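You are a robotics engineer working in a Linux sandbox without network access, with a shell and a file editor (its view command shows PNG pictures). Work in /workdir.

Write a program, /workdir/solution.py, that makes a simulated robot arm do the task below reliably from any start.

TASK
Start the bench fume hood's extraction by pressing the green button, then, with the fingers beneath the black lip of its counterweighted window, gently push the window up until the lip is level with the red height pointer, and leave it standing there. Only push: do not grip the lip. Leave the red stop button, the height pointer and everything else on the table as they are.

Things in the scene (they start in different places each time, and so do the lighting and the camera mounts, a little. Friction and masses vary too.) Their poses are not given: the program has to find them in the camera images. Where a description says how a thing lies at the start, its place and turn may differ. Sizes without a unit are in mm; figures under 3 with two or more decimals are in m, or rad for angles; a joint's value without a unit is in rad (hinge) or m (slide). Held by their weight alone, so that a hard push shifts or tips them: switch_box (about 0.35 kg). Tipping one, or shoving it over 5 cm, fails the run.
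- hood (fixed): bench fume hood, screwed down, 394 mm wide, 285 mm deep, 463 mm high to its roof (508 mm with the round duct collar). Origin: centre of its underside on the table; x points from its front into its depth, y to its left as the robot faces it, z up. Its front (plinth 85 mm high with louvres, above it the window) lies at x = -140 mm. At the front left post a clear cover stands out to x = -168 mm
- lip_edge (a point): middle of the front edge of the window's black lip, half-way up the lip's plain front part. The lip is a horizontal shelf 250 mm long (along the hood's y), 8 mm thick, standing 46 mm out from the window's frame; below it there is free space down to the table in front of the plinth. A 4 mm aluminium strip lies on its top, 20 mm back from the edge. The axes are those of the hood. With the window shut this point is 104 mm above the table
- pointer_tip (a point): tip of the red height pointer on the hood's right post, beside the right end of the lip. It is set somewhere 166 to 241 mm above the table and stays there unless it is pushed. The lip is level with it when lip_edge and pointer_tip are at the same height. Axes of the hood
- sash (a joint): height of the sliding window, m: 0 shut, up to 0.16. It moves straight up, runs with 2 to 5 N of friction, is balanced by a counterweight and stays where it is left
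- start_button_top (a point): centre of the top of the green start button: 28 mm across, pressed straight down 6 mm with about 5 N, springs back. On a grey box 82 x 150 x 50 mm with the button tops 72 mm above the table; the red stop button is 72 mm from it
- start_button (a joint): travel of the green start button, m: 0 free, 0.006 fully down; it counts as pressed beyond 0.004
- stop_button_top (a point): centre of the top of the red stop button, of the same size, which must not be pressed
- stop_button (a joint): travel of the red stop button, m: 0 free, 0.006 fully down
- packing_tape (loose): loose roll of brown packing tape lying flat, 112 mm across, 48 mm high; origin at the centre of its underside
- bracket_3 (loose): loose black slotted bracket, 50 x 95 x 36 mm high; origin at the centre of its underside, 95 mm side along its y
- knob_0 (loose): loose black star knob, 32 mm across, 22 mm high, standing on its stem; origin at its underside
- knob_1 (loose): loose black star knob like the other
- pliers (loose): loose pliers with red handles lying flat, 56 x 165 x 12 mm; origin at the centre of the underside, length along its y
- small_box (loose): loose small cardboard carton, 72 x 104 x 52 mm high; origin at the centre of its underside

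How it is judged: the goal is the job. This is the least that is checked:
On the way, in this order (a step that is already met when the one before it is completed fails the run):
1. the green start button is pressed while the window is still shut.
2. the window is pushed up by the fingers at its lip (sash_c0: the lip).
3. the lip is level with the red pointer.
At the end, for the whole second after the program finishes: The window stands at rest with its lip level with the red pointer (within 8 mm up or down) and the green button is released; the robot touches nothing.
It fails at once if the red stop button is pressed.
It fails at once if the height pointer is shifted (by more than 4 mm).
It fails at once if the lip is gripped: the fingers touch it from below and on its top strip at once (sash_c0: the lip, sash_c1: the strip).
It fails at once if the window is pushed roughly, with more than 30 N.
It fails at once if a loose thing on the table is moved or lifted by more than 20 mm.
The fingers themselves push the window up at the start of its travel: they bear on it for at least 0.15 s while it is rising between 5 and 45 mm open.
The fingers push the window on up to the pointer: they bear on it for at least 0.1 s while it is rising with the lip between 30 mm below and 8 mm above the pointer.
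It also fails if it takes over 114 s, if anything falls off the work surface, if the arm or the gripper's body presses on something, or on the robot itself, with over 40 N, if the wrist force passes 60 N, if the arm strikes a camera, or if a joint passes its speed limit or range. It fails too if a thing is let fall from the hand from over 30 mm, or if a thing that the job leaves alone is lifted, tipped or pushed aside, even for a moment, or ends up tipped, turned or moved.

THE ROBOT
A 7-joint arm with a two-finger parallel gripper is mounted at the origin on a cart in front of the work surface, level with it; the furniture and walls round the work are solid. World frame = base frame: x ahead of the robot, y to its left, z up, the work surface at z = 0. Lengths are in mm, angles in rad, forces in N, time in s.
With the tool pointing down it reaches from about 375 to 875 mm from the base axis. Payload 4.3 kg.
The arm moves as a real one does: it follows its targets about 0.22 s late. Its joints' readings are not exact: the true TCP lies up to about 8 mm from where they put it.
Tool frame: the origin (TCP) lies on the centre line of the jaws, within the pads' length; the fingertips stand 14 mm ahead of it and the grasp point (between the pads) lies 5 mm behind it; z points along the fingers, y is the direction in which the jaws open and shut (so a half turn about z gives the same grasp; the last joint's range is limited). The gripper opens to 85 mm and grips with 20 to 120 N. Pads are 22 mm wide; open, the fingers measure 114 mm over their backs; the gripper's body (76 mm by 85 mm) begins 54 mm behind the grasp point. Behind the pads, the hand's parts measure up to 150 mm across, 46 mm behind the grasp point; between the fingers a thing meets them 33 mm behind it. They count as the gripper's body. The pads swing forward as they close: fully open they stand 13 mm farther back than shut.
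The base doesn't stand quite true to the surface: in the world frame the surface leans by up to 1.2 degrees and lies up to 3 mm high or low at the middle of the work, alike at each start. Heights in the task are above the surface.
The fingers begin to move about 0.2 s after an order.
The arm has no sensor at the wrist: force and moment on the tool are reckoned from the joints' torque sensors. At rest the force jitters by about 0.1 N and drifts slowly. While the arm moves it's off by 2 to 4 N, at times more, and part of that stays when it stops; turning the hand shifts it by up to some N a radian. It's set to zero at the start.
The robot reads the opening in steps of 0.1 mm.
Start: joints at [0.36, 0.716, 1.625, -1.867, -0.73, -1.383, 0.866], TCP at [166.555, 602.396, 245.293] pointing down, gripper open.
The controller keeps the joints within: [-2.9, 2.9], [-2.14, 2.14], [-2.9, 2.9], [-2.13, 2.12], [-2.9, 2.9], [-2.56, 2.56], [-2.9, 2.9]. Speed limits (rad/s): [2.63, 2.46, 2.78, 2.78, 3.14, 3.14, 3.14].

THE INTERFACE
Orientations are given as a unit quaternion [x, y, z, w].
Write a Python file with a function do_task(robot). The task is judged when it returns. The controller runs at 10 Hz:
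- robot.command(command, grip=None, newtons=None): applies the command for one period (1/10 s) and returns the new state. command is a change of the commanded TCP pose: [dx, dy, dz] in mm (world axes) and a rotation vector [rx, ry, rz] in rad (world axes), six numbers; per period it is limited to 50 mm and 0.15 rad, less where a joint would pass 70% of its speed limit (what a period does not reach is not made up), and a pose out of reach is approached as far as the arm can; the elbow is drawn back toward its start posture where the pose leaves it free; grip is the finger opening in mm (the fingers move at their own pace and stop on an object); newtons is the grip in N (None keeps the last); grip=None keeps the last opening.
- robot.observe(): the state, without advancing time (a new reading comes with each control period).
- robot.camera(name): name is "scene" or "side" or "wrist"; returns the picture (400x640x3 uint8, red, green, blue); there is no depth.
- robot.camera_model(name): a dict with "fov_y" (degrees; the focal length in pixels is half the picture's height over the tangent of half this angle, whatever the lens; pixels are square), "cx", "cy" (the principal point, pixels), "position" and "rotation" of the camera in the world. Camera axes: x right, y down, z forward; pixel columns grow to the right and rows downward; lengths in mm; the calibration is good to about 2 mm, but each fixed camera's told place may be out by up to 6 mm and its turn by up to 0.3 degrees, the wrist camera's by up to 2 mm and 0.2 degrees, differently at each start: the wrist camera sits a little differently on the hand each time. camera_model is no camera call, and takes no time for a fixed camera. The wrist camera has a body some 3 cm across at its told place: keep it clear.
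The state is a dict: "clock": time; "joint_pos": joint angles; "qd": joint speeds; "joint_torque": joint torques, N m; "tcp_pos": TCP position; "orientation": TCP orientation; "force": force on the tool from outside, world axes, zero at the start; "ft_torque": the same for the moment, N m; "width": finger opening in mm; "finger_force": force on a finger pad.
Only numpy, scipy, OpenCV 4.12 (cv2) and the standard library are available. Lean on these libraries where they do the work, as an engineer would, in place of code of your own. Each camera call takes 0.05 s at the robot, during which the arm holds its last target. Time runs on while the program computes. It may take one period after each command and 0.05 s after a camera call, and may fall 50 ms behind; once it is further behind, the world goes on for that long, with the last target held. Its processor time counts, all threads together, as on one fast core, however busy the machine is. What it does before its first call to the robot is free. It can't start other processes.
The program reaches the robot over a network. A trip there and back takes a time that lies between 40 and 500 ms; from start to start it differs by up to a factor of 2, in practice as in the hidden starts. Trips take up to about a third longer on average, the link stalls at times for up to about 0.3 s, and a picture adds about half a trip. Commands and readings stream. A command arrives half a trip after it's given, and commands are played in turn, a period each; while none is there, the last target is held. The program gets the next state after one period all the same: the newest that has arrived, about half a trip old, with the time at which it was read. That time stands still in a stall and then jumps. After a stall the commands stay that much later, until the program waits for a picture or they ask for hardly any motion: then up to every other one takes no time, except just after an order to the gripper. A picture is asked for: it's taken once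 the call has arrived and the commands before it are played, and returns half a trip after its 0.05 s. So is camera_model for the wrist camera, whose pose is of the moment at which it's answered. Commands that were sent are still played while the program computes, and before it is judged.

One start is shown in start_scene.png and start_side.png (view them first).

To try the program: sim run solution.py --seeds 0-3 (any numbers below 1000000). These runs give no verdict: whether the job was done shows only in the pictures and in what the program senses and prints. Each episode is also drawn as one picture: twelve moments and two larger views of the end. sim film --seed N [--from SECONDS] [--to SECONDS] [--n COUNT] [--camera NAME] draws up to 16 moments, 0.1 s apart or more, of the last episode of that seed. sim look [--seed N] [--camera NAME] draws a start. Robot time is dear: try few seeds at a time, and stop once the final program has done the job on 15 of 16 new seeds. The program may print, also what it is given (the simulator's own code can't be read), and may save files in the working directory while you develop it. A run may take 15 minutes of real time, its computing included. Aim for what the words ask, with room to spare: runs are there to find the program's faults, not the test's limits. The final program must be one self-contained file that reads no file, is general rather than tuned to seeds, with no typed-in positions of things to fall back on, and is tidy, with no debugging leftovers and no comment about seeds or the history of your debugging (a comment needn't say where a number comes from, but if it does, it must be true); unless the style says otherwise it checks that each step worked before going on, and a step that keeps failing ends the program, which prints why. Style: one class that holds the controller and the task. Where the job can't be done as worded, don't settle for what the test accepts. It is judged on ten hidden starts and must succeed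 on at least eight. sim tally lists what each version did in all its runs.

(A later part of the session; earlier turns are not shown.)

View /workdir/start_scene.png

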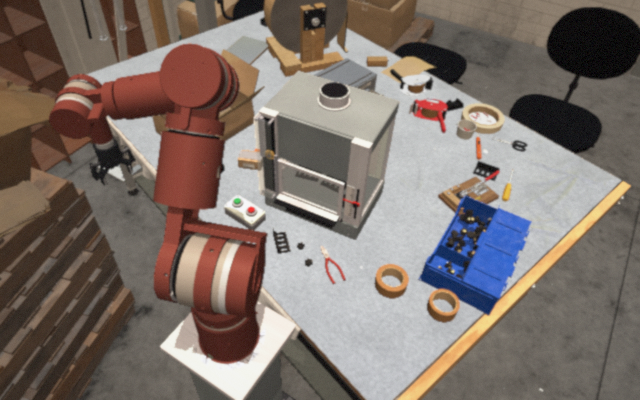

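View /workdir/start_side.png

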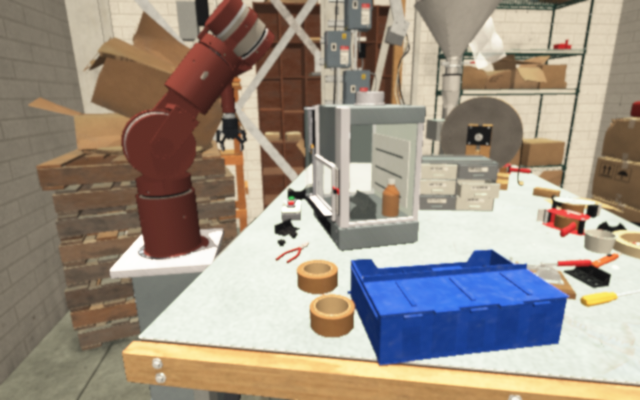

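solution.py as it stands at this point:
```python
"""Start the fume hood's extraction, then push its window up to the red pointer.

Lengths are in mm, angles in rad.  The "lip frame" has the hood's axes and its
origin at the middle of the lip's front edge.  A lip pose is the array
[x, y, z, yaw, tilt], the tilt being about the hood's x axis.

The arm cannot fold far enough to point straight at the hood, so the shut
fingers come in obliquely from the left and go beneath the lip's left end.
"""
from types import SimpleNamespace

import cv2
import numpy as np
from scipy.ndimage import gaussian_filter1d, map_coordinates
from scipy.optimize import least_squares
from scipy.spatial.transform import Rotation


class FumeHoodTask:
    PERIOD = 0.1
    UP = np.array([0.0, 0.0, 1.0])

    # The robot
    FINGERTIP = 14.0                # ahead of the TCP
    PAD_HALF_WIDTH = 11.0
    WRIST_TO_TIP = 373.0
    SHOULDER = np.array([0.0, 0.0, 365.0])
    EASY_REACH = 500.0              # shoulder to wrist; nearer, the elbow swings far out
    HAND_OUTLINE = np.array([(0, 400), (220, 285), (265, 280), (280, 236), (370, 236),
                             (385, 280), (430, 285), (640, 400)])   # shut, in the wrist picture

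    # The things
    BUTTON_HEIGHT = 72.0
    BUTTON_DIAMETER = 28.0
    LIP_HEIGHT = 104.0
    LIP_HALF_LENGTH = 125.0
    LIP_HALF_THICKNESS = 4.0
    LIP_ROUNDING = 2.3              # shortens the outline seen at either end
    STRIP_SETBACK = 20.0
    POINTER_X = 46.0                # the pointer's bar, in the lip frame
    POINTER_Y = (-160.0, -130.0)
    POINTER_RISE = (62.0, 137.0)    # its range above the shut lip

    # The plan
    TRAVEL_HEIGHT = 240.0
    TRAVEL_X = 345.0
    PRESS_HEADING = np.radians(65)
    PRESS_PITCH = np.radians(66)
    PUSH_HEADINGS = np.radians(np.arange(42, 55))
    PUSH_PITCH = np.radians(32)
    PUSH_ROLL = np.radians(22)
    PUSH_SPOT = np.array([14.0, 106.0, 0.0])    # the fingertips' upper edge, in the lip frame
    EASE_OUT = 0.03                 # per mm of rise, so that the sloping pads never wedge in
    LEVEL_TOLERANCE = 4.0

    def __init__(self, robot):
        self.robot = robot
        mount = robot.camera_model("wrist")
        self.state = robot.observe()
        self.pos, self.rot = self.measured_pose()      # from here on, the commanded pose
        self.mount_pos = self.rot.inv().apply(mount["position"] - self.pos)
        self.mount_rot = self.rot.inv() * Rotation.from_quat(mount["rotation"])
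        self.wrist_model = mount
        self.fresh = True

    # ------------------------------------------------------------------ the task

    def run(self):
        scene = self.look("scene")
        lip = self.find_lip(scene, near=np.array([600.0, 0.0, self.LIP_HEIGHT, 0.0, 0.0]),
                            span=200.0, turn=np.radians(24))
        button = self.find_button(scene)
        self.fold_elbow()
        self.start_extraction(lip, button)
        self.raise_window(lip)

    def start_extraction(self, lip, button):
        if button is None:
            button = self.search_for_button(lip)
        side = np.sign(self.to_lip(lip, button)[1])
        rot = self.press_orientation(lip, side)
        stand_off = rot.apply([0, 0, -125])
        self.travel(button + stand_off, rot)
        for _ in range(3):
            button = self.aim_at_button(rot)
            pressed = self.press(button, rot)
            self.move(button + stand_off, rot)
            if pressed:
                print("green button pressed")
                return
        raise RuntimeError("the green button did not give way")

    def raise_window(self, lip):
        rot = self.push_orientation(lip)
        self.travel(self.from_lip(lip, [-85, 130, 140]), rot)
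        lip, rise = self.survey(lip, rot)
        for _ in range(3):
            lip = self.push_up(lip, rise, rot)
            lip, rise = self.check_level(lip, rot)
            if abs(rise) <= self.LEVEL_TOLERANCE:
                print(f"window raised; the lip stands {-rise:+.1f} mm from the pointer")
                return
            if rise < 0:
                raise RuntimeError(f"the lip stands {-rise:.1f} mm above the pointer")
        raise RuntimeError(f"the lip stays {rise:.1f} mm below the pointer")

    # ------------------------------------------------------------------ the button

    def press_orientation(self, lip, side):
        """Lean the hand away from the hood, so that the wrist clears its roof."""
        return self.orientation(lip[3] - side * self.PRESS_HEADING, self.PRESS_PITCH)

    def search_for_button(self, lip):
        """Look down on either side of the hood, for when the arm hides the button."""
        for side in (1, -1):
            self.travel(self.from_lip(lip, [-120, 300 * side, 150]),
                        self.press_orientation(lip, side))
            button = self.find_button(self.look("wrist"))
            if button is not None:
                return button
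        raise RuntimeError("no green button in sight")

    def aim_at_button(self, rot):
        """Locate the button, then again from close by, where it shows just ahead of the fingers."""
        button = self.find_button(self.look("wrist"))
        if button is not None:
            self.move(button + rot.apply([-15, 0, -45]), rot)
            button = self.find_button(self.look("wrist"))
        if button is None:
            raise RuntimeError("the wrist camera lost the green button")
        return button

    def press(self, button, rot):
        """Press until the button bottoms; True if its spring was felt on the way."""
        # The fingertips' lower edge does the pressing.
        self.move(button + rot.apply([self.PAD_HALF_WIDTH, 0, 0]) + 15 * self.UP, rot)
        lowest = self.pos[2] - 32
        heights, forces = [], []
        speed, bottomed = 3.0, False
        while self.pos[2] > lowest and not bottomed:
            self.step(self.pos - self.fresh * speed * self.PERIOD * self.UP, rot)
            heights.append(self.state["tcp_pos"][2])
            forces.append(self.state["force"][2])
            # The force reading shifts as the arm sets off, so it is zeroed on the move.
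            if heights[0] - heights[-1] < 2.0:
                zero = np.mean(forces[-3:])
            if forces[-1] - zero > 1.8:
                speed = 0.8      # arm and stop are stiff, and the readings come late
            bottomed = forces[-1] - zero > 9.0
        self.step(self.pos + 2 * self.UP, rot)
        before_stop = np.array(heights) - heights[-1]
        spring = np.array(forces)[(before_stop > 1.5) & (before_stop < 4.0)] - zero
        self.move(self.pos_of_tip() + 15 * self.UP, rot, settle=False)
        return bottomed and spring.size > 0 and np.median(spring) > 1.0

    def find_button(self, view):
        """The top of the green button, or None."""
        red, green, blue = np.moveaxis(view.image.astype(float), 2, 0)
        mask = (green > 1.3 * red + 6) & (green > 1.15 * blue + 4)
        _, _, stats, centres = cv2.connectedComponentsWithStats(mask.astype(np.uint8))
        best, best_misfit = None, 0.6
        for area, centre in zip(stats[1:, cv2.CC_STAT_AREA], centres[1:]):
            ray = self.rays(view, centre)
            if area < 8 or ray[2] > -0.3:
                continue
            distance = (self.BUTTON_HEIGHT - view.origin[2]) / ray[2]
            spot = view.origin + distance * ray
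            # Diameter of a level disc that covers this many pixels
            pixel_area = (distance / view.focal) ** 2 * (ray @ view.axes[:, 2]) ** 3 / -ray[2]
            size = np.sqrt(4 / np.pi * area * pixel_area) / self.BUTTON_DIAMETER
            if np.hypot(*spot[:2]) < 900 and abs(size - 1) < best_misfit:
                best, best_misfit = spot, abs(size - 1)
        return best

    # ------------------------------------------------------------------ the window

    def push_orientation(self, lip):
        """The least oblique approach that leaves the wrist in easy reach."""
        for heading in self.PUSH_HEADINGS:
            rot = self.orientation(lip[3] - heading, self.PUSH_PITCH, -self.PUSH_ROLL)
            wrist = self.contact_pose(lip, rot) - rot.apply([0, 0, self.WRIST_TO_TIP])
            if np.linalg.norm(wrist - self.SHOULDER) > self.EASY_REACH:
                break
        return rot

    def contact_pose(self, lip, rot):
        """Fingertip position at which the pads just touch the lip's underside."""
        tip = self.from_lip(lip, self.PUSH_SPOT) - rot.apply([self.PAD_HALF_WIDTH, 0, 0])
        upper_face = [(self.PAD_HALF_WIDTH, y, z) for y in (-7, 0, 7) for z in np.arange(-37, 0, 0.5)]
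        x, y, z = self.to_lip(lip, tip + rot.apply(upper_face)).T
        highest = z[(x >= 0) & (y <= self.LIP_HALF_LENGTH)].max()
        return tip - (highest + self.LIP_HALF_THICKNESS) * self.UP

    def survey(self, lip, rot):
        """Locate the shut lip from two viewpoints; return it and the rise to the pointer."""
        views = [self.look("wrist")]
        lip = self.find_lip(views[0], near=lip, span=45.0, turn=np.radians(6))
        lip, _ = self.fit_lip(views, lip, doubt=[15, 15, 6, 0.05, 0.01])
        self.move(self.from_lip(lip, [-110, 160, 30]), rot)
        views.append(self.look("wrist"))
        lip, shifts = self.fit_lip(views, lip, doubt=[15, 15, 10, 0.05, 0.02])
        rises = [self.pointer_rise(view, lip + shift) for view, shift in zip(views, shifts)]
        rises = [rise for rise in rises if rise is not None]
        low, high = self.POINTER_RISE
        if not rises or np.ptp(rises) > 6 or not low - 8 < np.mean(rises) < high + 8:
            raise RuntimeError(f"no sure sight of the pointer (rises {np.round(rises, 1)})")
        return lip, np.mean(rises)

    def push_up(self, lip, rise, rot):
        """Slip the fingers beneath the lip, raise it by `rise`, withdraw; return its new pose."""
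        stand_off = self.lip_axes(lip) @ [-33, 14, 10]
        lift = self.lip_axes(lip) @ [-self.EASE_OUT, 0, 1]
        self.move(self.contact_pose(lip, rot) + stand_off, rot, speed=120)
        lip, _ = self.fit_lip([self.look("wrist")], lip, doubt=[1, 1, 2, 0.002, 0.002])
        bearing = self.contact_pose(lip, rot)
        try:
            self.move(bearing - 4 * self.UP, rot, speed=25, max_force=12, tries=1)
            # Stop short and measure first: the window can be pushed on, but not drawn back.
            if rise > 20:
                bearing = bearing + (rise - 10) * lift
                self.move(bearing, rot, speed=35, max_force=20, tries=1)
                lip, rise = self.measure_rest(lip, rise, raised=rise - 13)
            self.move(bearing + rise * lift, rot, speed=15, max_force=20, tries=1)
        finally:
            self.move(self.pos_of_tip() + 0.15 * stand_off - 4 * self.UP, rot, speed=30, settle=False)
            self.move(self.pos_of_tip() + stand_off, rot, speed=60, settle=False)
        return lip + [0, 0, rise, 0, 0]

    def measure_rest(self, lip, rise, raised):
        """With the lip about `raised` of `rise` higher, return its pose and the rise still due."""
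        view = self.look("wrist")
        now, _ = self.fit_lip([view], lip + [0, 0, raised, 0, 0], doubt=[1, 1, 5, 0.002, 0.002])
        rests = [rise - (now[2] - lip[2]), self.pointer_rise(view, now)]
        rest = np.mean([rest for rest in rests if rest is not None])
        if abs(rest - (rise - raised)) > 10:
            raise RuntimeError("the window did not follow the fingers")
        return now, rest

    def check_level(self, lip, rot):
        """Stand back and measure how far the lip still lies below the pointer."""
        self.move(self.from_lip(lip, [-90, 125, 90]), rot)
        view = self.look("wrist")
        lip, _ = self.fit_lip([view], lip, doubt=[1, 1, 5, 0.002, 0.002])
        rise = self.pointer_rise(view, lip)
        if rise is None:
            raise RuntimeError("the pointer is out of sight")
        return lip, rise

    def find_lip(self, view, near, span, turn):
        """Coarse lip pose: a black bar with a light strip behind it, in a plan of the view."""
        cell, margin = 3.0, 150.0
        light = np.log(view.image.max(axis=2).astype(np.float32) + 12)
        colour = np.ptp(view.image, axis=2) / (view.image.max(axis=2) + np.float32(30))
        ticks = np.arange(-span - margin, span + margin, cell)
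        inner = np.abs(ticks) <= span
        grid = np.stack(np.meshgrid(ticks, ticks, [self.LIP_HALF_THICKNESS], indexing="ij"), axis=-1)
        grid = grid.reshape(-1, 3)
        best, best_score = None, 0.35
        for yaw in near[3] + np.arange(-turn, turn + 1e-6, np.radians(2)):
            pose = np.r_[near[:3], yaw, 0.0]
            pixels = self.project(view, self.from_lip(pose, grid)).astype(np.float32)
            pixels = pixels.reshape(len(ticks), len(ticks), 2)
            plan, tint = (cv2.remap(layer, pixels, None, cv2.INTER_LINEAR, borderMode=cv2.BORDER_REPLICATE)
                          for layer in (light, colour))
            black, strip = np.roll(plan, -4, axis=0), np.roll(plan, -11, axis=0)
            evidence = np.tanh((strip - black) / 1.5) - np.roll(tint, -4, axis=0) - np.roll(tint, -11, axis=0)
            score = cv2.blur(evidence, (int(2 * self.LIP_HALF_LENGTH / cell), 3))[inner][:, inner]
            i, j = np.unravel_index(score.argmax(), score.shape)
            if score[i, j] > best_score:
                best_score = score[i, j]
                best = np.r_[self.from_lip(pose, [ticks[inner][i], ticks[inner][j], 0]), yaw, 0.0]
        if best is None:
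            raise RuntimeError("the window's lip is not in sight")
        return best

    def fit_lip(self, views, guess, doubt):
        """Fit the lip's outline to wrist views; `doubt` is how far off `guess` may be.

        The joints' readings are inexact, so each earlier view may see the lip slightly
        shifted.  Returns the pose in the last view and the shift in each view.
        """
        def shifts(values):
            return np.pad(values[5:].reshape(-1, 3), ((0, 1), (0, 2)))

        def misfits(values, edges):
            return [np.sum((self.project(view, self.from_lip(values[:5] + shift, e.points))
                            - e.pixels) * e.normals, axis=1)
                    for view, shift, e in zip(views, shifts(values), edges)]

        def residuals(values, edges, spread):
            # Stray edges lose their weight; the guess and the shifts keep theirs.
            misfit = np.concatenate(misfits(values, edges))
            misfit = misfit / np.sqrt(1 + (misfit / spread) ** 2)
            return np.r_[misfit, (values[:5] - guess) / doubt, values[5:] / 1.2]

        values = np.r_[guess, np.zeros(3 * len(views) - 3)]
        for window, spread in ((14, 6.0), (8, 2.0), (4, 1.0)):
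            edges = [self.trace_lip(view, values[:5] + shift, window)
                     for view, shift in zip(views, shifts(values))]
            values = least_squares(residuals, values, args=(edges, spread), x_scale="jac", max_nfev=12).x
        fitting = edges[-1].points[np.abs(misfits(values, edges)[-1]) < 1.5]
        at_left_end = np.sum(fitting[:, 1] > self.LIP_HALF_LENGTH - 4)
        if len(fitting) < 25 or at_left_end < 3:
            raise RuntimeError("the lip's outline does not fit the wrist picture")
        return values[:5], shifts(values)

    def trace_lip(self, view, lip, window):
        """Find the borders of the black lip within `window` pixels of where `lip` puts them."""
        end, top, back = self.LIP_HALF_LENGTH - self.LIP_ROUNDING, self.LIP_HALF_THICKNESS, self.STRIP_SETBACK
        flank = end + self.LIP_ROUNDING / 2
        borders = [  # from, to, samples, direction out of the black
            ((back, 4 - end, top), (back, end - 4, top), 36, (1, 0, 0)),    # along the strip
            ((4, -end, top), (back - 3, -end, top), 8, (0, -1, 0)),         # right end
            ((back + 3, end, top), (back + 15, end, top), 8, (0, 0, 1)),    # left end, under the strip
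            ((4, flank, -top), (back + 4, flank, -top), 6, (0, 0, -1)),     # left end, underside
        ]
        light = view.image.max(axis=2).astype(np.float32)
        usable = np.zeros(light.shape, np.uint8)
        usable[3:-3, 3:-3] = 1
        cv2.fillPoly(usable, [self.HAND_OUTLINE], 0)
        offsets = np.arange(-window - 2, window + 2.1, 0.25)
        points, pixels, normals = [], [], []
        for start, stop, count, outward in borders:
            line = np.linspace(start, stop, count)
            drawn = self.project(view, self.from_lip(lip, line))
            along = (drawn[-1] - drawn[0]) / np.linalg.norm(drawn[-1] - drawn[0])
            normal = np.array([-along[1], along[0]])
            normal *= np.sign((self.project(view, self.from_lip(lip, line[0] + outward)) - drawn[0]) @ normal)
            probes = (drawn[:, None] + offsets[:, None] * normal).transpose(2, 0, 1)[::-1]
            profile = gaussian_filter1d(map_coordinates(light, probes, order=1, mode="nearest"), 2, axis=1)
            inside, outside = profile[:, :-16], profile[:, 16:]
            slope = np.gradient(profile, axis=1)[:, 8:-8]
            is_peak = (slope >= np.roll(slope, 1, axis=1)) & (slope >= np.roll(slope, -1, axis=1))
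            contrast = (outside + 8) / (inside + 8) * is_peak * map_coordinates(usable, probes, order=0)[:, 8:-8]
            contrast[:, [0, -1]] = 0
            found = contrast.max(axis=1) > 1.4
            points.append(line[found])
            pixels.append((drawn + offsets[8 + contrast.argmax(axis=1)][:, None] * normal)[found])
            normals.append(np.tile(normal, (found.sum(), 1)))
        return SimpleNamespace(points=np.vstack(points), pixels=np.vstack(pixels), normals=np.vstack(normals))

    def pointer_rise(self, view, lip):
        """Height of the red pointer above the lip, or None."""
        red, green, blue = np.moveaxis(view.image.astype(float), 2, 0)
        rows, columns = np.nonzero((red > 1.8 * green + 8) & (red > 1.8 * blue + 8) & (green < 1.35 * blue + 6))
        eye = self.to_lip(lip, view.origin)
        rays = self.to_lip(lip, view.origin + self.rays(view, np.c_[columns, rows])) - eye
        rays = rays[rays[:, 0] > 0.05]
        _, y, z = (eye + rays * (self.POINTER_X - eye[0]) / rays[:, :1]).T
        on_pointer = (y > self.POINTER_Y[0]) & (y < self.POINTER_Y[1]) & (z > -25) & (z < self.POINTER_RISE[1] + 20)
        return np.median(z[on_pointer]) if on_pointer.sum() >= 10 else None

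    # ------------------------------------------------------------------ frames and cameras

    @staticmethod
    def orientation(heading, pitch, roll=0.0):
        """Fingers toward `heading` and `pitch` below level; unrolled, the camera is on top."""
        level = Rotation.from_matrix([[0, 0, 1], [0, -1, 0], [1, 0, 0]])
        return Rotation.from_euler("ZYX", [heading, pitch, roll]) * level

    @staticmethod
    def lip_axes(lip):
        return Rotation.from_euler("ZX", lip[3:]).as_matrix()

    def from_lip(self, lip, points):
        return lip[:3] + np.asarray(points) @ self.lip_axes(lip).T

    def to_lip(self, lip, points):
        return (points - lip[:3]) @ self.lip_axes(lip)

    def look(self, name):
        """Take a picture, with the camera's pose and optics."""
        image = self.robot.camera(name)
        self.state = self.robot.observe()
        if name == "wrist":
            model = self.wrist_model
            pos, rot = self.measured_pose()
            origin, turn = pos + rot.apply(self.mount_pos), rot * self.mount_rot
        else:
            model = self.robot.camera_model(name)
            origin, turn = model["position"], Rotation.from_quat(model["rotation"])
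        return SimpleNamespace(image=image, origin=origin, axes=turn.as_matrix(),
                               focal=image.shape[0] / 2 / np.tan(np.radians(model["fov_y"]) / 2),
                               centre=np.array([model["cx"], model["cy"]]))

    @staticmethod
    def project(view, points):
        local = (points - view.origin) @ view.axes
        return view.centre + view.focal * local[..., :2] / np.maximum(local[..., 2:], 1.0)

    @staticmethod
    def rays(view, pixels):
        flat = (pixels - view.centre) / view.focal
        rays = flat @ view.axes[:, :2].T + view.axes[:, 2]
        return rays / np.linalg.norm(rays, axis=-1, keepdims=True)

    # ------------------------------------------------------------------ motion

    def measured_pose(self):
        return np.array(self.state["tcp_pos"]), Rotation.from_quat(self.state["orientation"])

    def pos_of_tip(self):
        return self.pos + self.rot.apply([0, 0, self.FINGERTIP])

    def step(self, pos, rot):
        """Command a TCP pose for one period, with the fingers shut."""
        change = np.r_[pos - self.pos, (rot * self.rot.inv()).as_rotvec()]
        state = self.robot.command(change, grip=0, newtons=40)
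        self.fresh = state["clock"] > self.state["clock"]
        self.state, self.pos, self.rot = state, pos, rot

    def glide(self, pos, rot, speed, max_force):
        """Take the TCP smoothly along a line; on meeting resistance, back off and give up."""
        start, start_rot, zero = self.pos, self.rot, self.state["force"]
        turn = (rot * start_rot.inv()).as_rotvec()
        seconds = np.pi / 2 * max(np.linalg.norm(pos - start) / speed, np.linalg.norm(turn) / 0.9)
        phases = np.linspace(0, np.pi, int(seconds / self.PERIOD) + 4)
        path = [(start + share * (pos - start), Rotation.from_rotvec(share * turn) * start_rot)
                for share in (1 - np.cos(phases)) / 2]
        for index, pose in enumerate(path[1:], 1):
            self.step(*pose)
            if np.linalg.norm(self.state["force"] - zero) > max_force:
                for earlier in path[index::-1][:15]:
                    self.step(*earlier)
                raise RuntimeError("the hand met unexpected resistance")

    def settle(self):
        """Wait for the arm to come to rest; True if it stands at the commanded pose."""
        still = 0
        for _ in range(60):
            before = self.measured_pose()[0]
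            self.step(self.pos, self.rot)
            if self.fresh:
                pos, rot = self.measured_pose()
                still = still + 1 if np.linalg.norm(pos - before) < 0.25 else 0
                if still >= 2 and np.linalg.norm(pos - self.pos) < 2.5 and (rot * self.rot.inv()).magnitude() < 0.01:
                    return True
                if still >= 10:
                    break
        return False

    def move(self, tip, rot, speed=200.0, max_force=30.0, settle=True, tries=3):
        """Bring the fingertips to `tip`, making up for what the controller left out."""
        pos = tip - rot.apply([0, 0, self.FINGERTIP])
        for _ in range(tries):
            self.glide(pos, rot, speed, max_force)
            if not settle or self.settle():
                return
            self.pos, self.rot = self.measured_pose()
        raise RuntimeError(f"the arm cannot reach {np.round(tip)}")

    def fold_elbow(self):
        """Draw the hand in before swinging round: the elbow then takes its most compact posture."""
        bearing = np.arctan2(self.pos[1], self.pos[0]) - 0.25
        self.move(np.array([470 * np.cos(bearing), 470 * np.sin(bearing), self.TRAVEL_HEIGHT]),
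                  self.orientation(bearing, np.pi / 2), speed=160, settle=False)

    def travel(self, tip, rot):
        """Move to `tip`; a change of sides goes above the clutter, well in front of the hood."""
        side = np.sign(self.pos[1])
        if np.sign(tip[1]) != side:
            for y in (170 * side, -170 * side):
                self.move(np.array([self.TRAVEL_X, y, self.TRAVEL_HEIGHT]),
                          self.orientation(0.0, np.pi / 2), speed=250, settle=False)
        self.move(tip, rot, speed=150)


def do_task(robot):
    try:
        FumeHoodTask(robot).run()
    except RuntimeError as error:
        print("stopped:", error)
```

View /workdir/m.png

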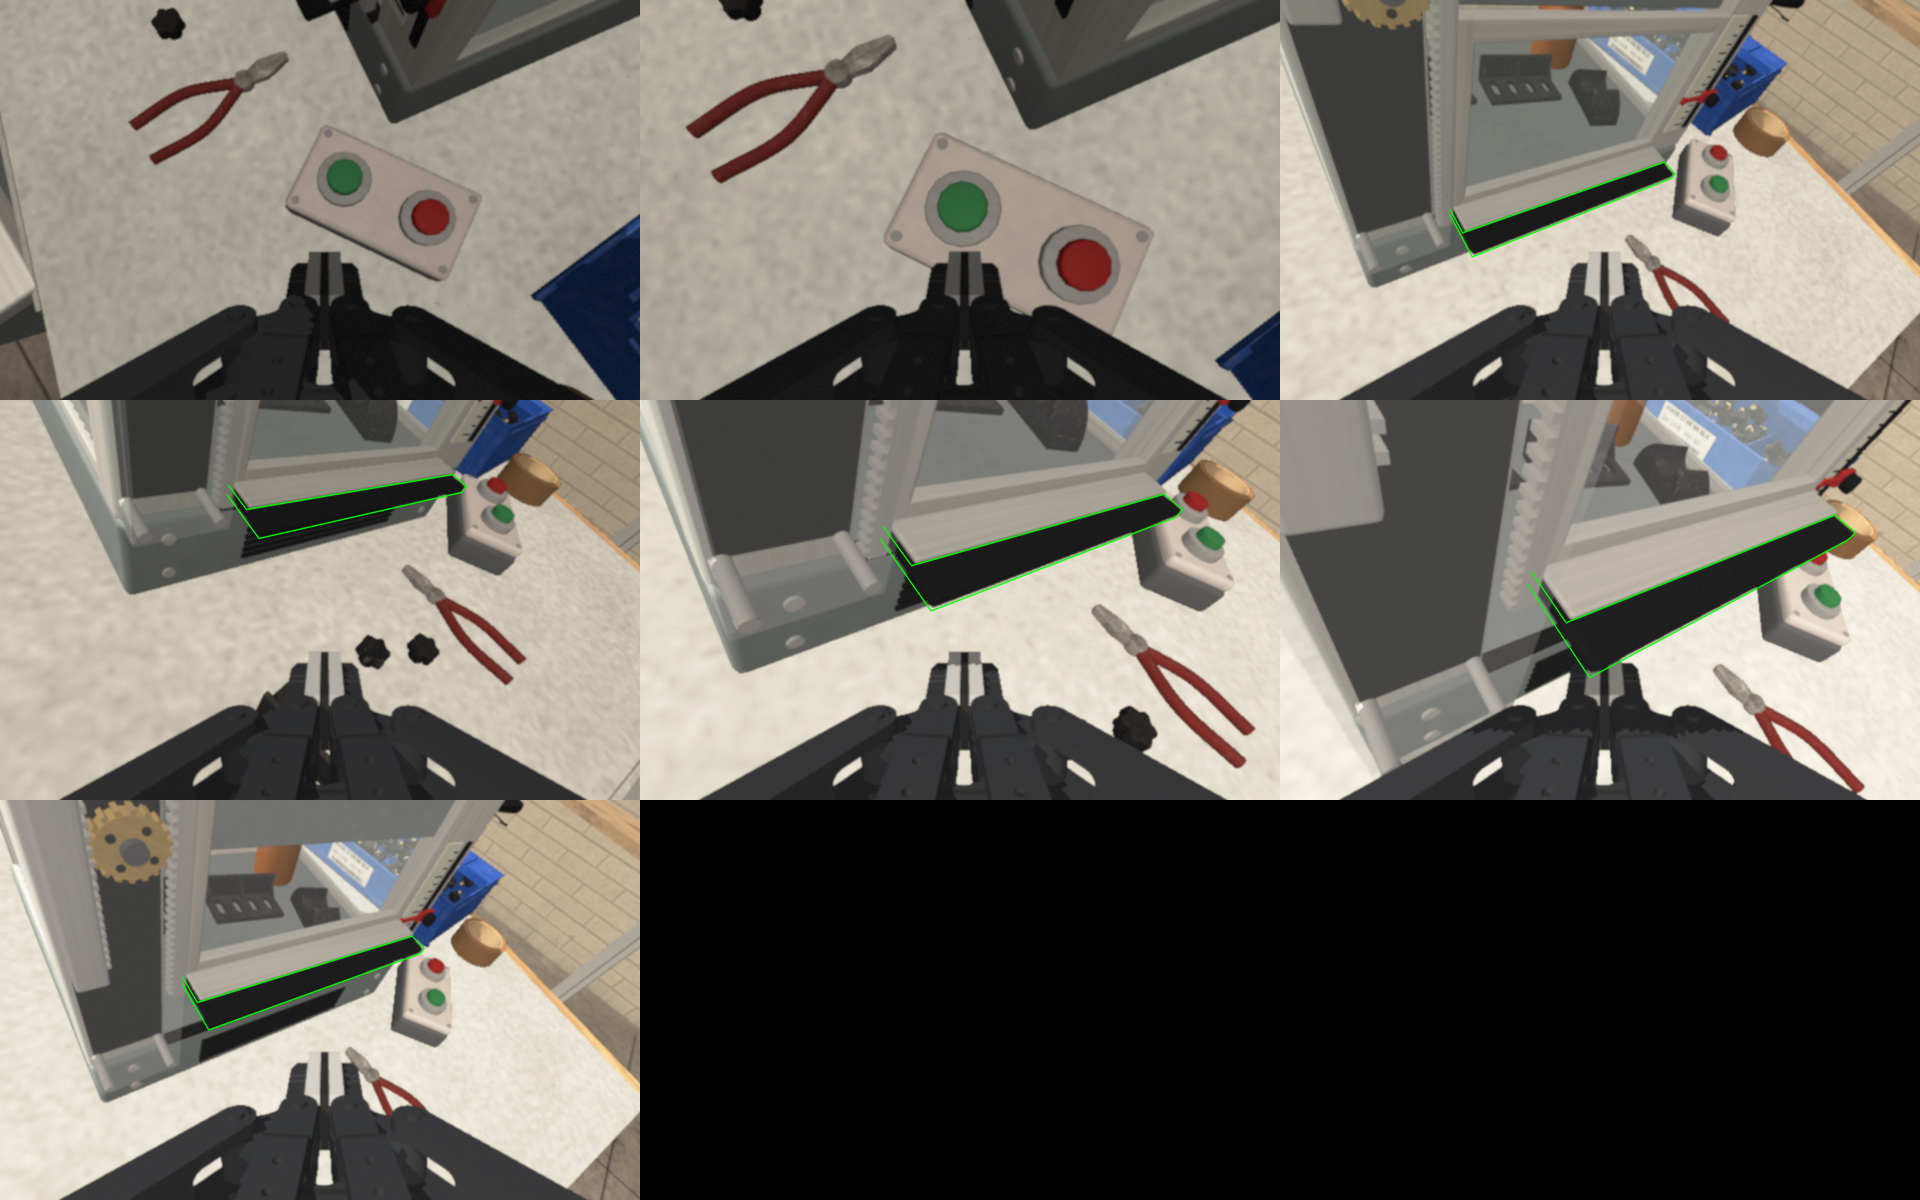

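```bash
cd /workdir; python3 - <<'E'
s=open('solution.py').read()
def rep(a,b):
    global s
    assert s.count(a)==1,a
    s=s.replace(a,b)
def between(a,b,new):
    global s
    i=s.index(a);j=s.index(b,i);s=s[:i]+new+s[j:]
between("    PUSH_SPOT =","    LEVEL_TOL","""    PUSH_SPOT = np.array([16.0, 107.0, 0.0])    # the fingertips' upper edge, in the lip frame
    EASE_OUT = ((0, 12, 30, 160), (0, 4.0, 5.5, 8.0))   # the hand's rise, and its retreat by then
""")
between("        rises = [self.pointer_rise","    def push_up(","""        rise = self.pointer_rise(views[0], lip + shifts[0])
        low, high = self.POINTER_RISE
        if rise is None or not low - 8 < rise < high + 8:
            raise RuntimeError("the pointer is not in sight")
        return lip, rise

""")
between("    def push_up(","    def check_level(",'''    def push_up(self, lip, rise, rot):
        """Slip the fingers beneath the lip, raise it by `rise`, withdraw; return its new pose."""
        stand_off = self.lip_axes(lip) @ [-35, 16, 12]
        self.move(self.contact_pose(lip, rot) + stand_off, rot, speed=120)
        lip, _ = self.fit_lip([self.look("wrist")], lip, doubt=[1, 1, 2, 0.002, 0.002])
        goal = lip[2] + rise
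        try:
            self.move(self.contact_pose(lip, rot) - 4 * self.UP, rot, speed=25, max_force=12)
            start = SimpleNamespace(height=self.pos[2], force=self.state["force"])
            # Stop short and measure first: the window can be pushed on, but not drawn back.
            self.lift(lip, start, max(rise - 6, 10))
            raised = self.pos[2] - start.height - 8
            lip, rest = self.measure_rest(lip, rise, raised)
            self.lift(lip, start, max(rest, 0))
        finally:
            self.move(self.pos_of_tip() + 0.15 * stand_off - 4 * self.UP, rot, speed=30, settle=False)
            self.move(self.pos_of_tip() + stand_off, rot, speed=60, settle=False)
        return np.r_[lip[:2], goal, lip[3:]]

    def lift(self, lip, start, height):
        """Raise the hand by `height`; `start` holds its height and force before it touched the lip.

        The sloping pads would wedge if they crept inward, as sticking joints make them do,
        so the hand eases outward as it rises, and more so while the lip pushes it back.
        """
        inward, _, upward = self.lip_axes(lip).T
        base, done = self.pos, self.pos[2] - start.height
        seconds = np.pi / 2 * height / 25 + 0.8
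        yielded = 0.0
        for share in self.smooth_shares(seconds):
            force = self.state["force"] - start.force
            if np.linalg.norm(force) > 22:
                raise RuntimeError("the window resists too much")
            if force @ inward < -6:
                yielded = min(yielded + 0.2, 3.0)
            before, now = np.interp([done, done + share * height], *self.EASE_OUT)
            self.step(base + share * height * upward - (now - before + yielded) * inward, self.rot)
        self.settle()

    def measure_rest(self, lip, rise, raised):
        """With the lip about `raised` of `rise` higher, return its pose and the rise still due."""
        view = self.look("wrist")
        now, _ = self.fit_lip([view], lip + [0, 0, raised, 0, 0], doubt=[1, 1, 5, 0.002, 0.002])
        if abs(now[2] - lip[2] - raised) > 12:
            raise RuntimeError("the window did not follow the fingers")
        rests = [rise - (now[2] - lip[2]), self.pointer_rise(view, now)]
        return now, np.mean([rest for rest in rests if rest is not None])

''')
between("    def glide(","    def fold_elbow",'''    def smooth_shares(self, seconds):
        """Shares of a move done after each period, starting and ending at rest."""
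        return (1 - np.cos(np.linspace(0, np.pi, int(seconds / self.PERIOD) + 4)[1:])) / 2

    def glide(self, pos, rot, speed, max_force):
        """Take the TCP smoothly along a line; on meeting resistance, back off and give up."""
        start, start_rot, zero = self.pos, self.rot, self.state["force"]
        turn = (rot * start_rot.inv()).as_rotvec()
        seconds = np.pi / 2 * max(np.linalg.norm(pos - start) / speed, np.linalg.norm(turn) / 0.9)
        path = []
        for share in self.smooth_shares(seconds):
            path.append((start + share * (pos - start), Rotation.from_rotvec(share * turn) * start_rot))
            self.step(*path[-1])
            if np.linalg.norm(self.state["force"] - zero) > max_force:
                for earlier in path[::-1][:15]:
                    self.step(*earlier)
                raise RuntimeError("the hand met unexpected resistance")

    def settle(self):
        """Let the arm come to rest and plan on from there; True if it stopped near its target."""
        # The answer to this call comes only when all commands sent have been played.
        self.robot.camera_model("wrist")
        self.state = self.robot.observe()
        still = 0
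        for _ in range(40):
            before = self.measured_pose()[0]
            self.step(self.pos, self.rot)
            if self.fresh:
                still = still + 1 if np.linalg.norm(self.measured_pose()[0] - before) < 0.25 else 0
            if still >= 2:
                break
        target, target_rot = self.pos, self.rot
        self.pos, self.rot = self.measured_pose()
        return np.linalg.norm(self.pos - target) < 5 and (self.rot * target_rot.inv()).magnitude() < 0.02

    def move(self, tip, rot, speed=200.0, max_force=30.0, settle=True):
        """Bring the fingertips to `tip`, making up for what the controller left out."""
        pos = tip - rot.apply([0, 0, self.FINGERTIP])
        for _ in range(3):
            self.glide(pos, rot, speed, max_force)
            if not settle or self.settle():
                return
        raise RuntimeError(f"the arm cannot reach {np.round(tip)}")

''')
open('solution.py','w').write(s)
w=open('wrap.txt').read()
i=w.index("    def settle(s):");j=w.index("def do_task")
w=w[:i]+'''    def lift(s,lip,start,h):
        n=len(s.log);p0=s.pos;super().lift(lip,start,h);A=s.lip_axes(lip);F=np.array([l[0]['force']-start.force for l in s.log[n:]])@A;i=np.linalg.norm(F,axis=1).argmax()
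        s.say('lift %.1f'%h,'peak',F[i],'end',F[-1],'went',(s.pos-p0)@A,'depth',s.to_lip(lip,s.pos_of_tip()+s.rot.apply([11,0,0]))[:2])
    def settle(s):
        p=s.pos;ok=super().settle()
        if np.linalg.norm(p-s.pos)>2.5 or not ok:s.say('off',s.pos-p,ok)
        return ok
'''+w[j:]
open('wrap.txt','w').write(w)
E
cat solution.py wrap.txt > dev.py; sim run dev.py --seeds 7-9; sim run dev.py --seeds 2
```

```text
seed 7: ran (56.26 s, 0.24 s of it while the program computed)
  peaks (forces smoothed over 0.04 s; joint_speed as a share of its limit): {'wrist_N': 15.75, 'joint_speed': 0.55}
  printed:
     24.6 press [475.5 281.5  72. ] True top by touch 71.0 peak 14.5
     25.8 force [ -0.1   1.2 -15.5] limit 30.0
    green button pressed
     27.6 heading 48.0 [476.7  23. ]
     31.6 lip [489.5  28.4 101.5] [-6.3  0.1] moved [ 9.1 -2.3 -2.5] []
     34.5 lip [489.1  28.8 103. ] [-5.8  0.9] moved [-0.4  0.3  1.5] [-0.5  0.5  0.4]
     34.5 rise 85.5
     37.2 lip [489.3  28.8 103.9] [-5.8  0.9] moved [0.2 0.1 1. ] []
     40.1 force [1.5 0.8 0.5] limit 12
     47.3 lift 79.5 peak [ 0.2  1.5 -7.9] end [ 0.3  1.5 -7.6] went [-6.4 -0.1 79.4] depth [  9.8 106.1]
     47.8 lip [488.9  29.  177.7] [-5.8  0.9] moved [-0.4  0.2  2.3] []
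     47.8 rise 12.9
     50.1 lift 12.4 peak [ 0.4  2.4 -7.9] end [ 1.9  1.6 -6.4] went [-0.4 -0.2 12.2] depth [  9.7 104.5]
     54.8 lip [488.4  29.5 188.3] [-5.8  0.9] moved [-0.5  0.4 -1.2] []
     54.8 rise 1.6
    window raised; the lip stands -1.6 mm from the pointer
    d/r_1799223179869.pkl
seed 8: ran (69.18 s, 0.34 s of it while the program computed)
  peaks (forces smoothed over 0.04 s; joint_speed as a share of its limit): {'wrist_N': 10.0, 'joint_speed': 0.63}
  printed:
     28.6 press [ 441.7 -319.3   72. ] True top by touch 75.8 peak 11.5
    green button pressed
     31.5 heading 54.0 [511.8  31. ]
     40.1 lip [508.6  44.4  99.8] [6.7 0.2] moved [ 7.6 -1.3 -4.2] []
     42.8 lip [507.6  43.8 100. ] [7.1 0.8] moved [-1.  -0.5  0.2] [0.3 0.9 1. ]
     42.8 rise 128.8
     47.0 lip [507.9  43.6 100.6] [7.1 0.8] moved [ 0.2 -0.3  0.6] []
     49.9 force [-5.3  2.7 -0.7] limit 12
     60.5 lift 122.8 peak [ 0.2 -0.7 -4.8] end [ 0.9 -0.2 -2.7] went [ -8.2  -1.7 123.5] depth [  8.  105.5]
     61.0 lip [508.2  44.2 217.4] [7.  0.8] moved [0.3 0.6 1.3] []
     61.0 rise 14.3
     63.3 lift 13.2 peak [-3.3 -5.8 -3.3] end [-2.3 -4.3 -2.7] went [ 0.4  0.9 13.2] depth [  8.  104.2]
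     67.7 lip [508.   45.1 230. ] [7.  0.8] moved [-0.1  0.9  0.6] []
     67.7 rise 1.8
    window raised; the lip stands -1.8 mm from the pointer
    d/r_1799223211209.pkl
seed 9: ran (74.95 s, 0.17 s of it while the program computed)
  peaks (forces smoothed over 0.04 s; joint_speed as a share of its limit): {'wrist_N': 12.43, 'joint_speed': 0.5}
  printed:
     41.8 press [411.6 425.2  72. ] True top by touch 70.2 peak 13.3
    green button pressed
     44.7 heading 54.0 [480.   60.8]
     49.2 lip [484.8  60.1 102. ] [6.5 0.1] moved [ 4.8 -4.2 -2. ] []
     51.4 off [-1.1 -3.2 -0.1] True
     51.8 lip [484.8  59.4 101.5] [6.7 0.4] moved [-0.2 -0.7 -0.6] [0.  0.9 0.8]
     51.8 rise 116.5
     54.4 lip [484.7  59.  102. ] [6.7 0.4] moved [-0.1 -0.4  0.5] []
     57.3 force [1.  0.6 0.3] limit 12
     66.4 lift 110.5 peak [ 2.2  1.6 -5.5] end [ 0.8  2.  -4.3] went [ -7.5  -0.9 110.4] depth [  8.6 105.6]
     66.7 lip [484.3  59.5 206.5] [6.7 0.4] moved [-0.3  0.6  2.1] []
     66.7 rise 14.4
     69.0 lift 13.2 peak [-4.2 -1.  -4.2] end [ 0.  -0.5 -5. ] went [ 0.3  0.9 13.2] depth [  9.2 105.2]
     73.5 lip [484.8  60.8 218.8] [6.7 0.3] moved [0.7 1.1 0.3] []
     73.5 rise 1.1
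    window raised; the lip stands -1.1 mm from the pointer
    d/r_1799223233435.pkl
seed 7 drawn, picture: /workdir/pics/film_34_7.png
seed 8 drawn, picture: /workdir/pics/film_34_8.png
seed 9 drawn, picture: /workdir/pics/film_34_9.png
3 run
seed 2: ran (60.91 s, 0.29 s of it while the program computed)
  peaks (forces smoothed over 0.04 s; joint_speed as a share of its limit): {'wrist_N': 12.51, 'joint_speed': 0.46}
  printed:
     26.4 press [542.1 427.8  72. ] True top by touch 71.0 peak 11.9
    green button pressed
     29.8 heading 42.0 [542.5  57.6]
     34.7 lip [550.6  55.2 102.6] [-9.5  0.1] moved [ 5.4  1.8 -1.4] []
     37.6 lip [549.8  55.1 103.7] [-9.1  0.7] moved [-0.7 -0.2  1.1] [0.1 0.8 0.4]
     37.6 rise 107.5
     40.3 lip [550.3  54.6 104.2] [-9.1  0.7] moved [ 0.5 -0.4  0.6] []
     43.2 force [0.9 1.1 2.9] limit 12
     51.7 lift 101.5 peak [ 0.4  4.  -7.1] end [ 1.   4.5 -5.6] went [ -6.8  -0.1 101.4] depth [  9.3 106.2]
     52.1 lip [549.8  55.1 197.1] [-9.1  0.7] moved [-0.6  0.3 -0.5] []
     52.1 rise 15.5
     54.7 lift 15.0 peak [ 0.6  4.3 -7.6] end [ 0.2  3.5 -5.9] went [-0.5 -0.3 14.9] depth [  9.4 104.4]
     59.4 lip [549.7  55.8 211.1] [-9.1  0.7] moved [-0.2  0.7 -0.6] []
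     59.4 rise 1.7
    window raised; the lip stands -1.7 mm from the pointer
    d/r_1799223419279.pkl
seed 2 drawn, picture: /workdir/pics/film_35_2.png
1 run
```

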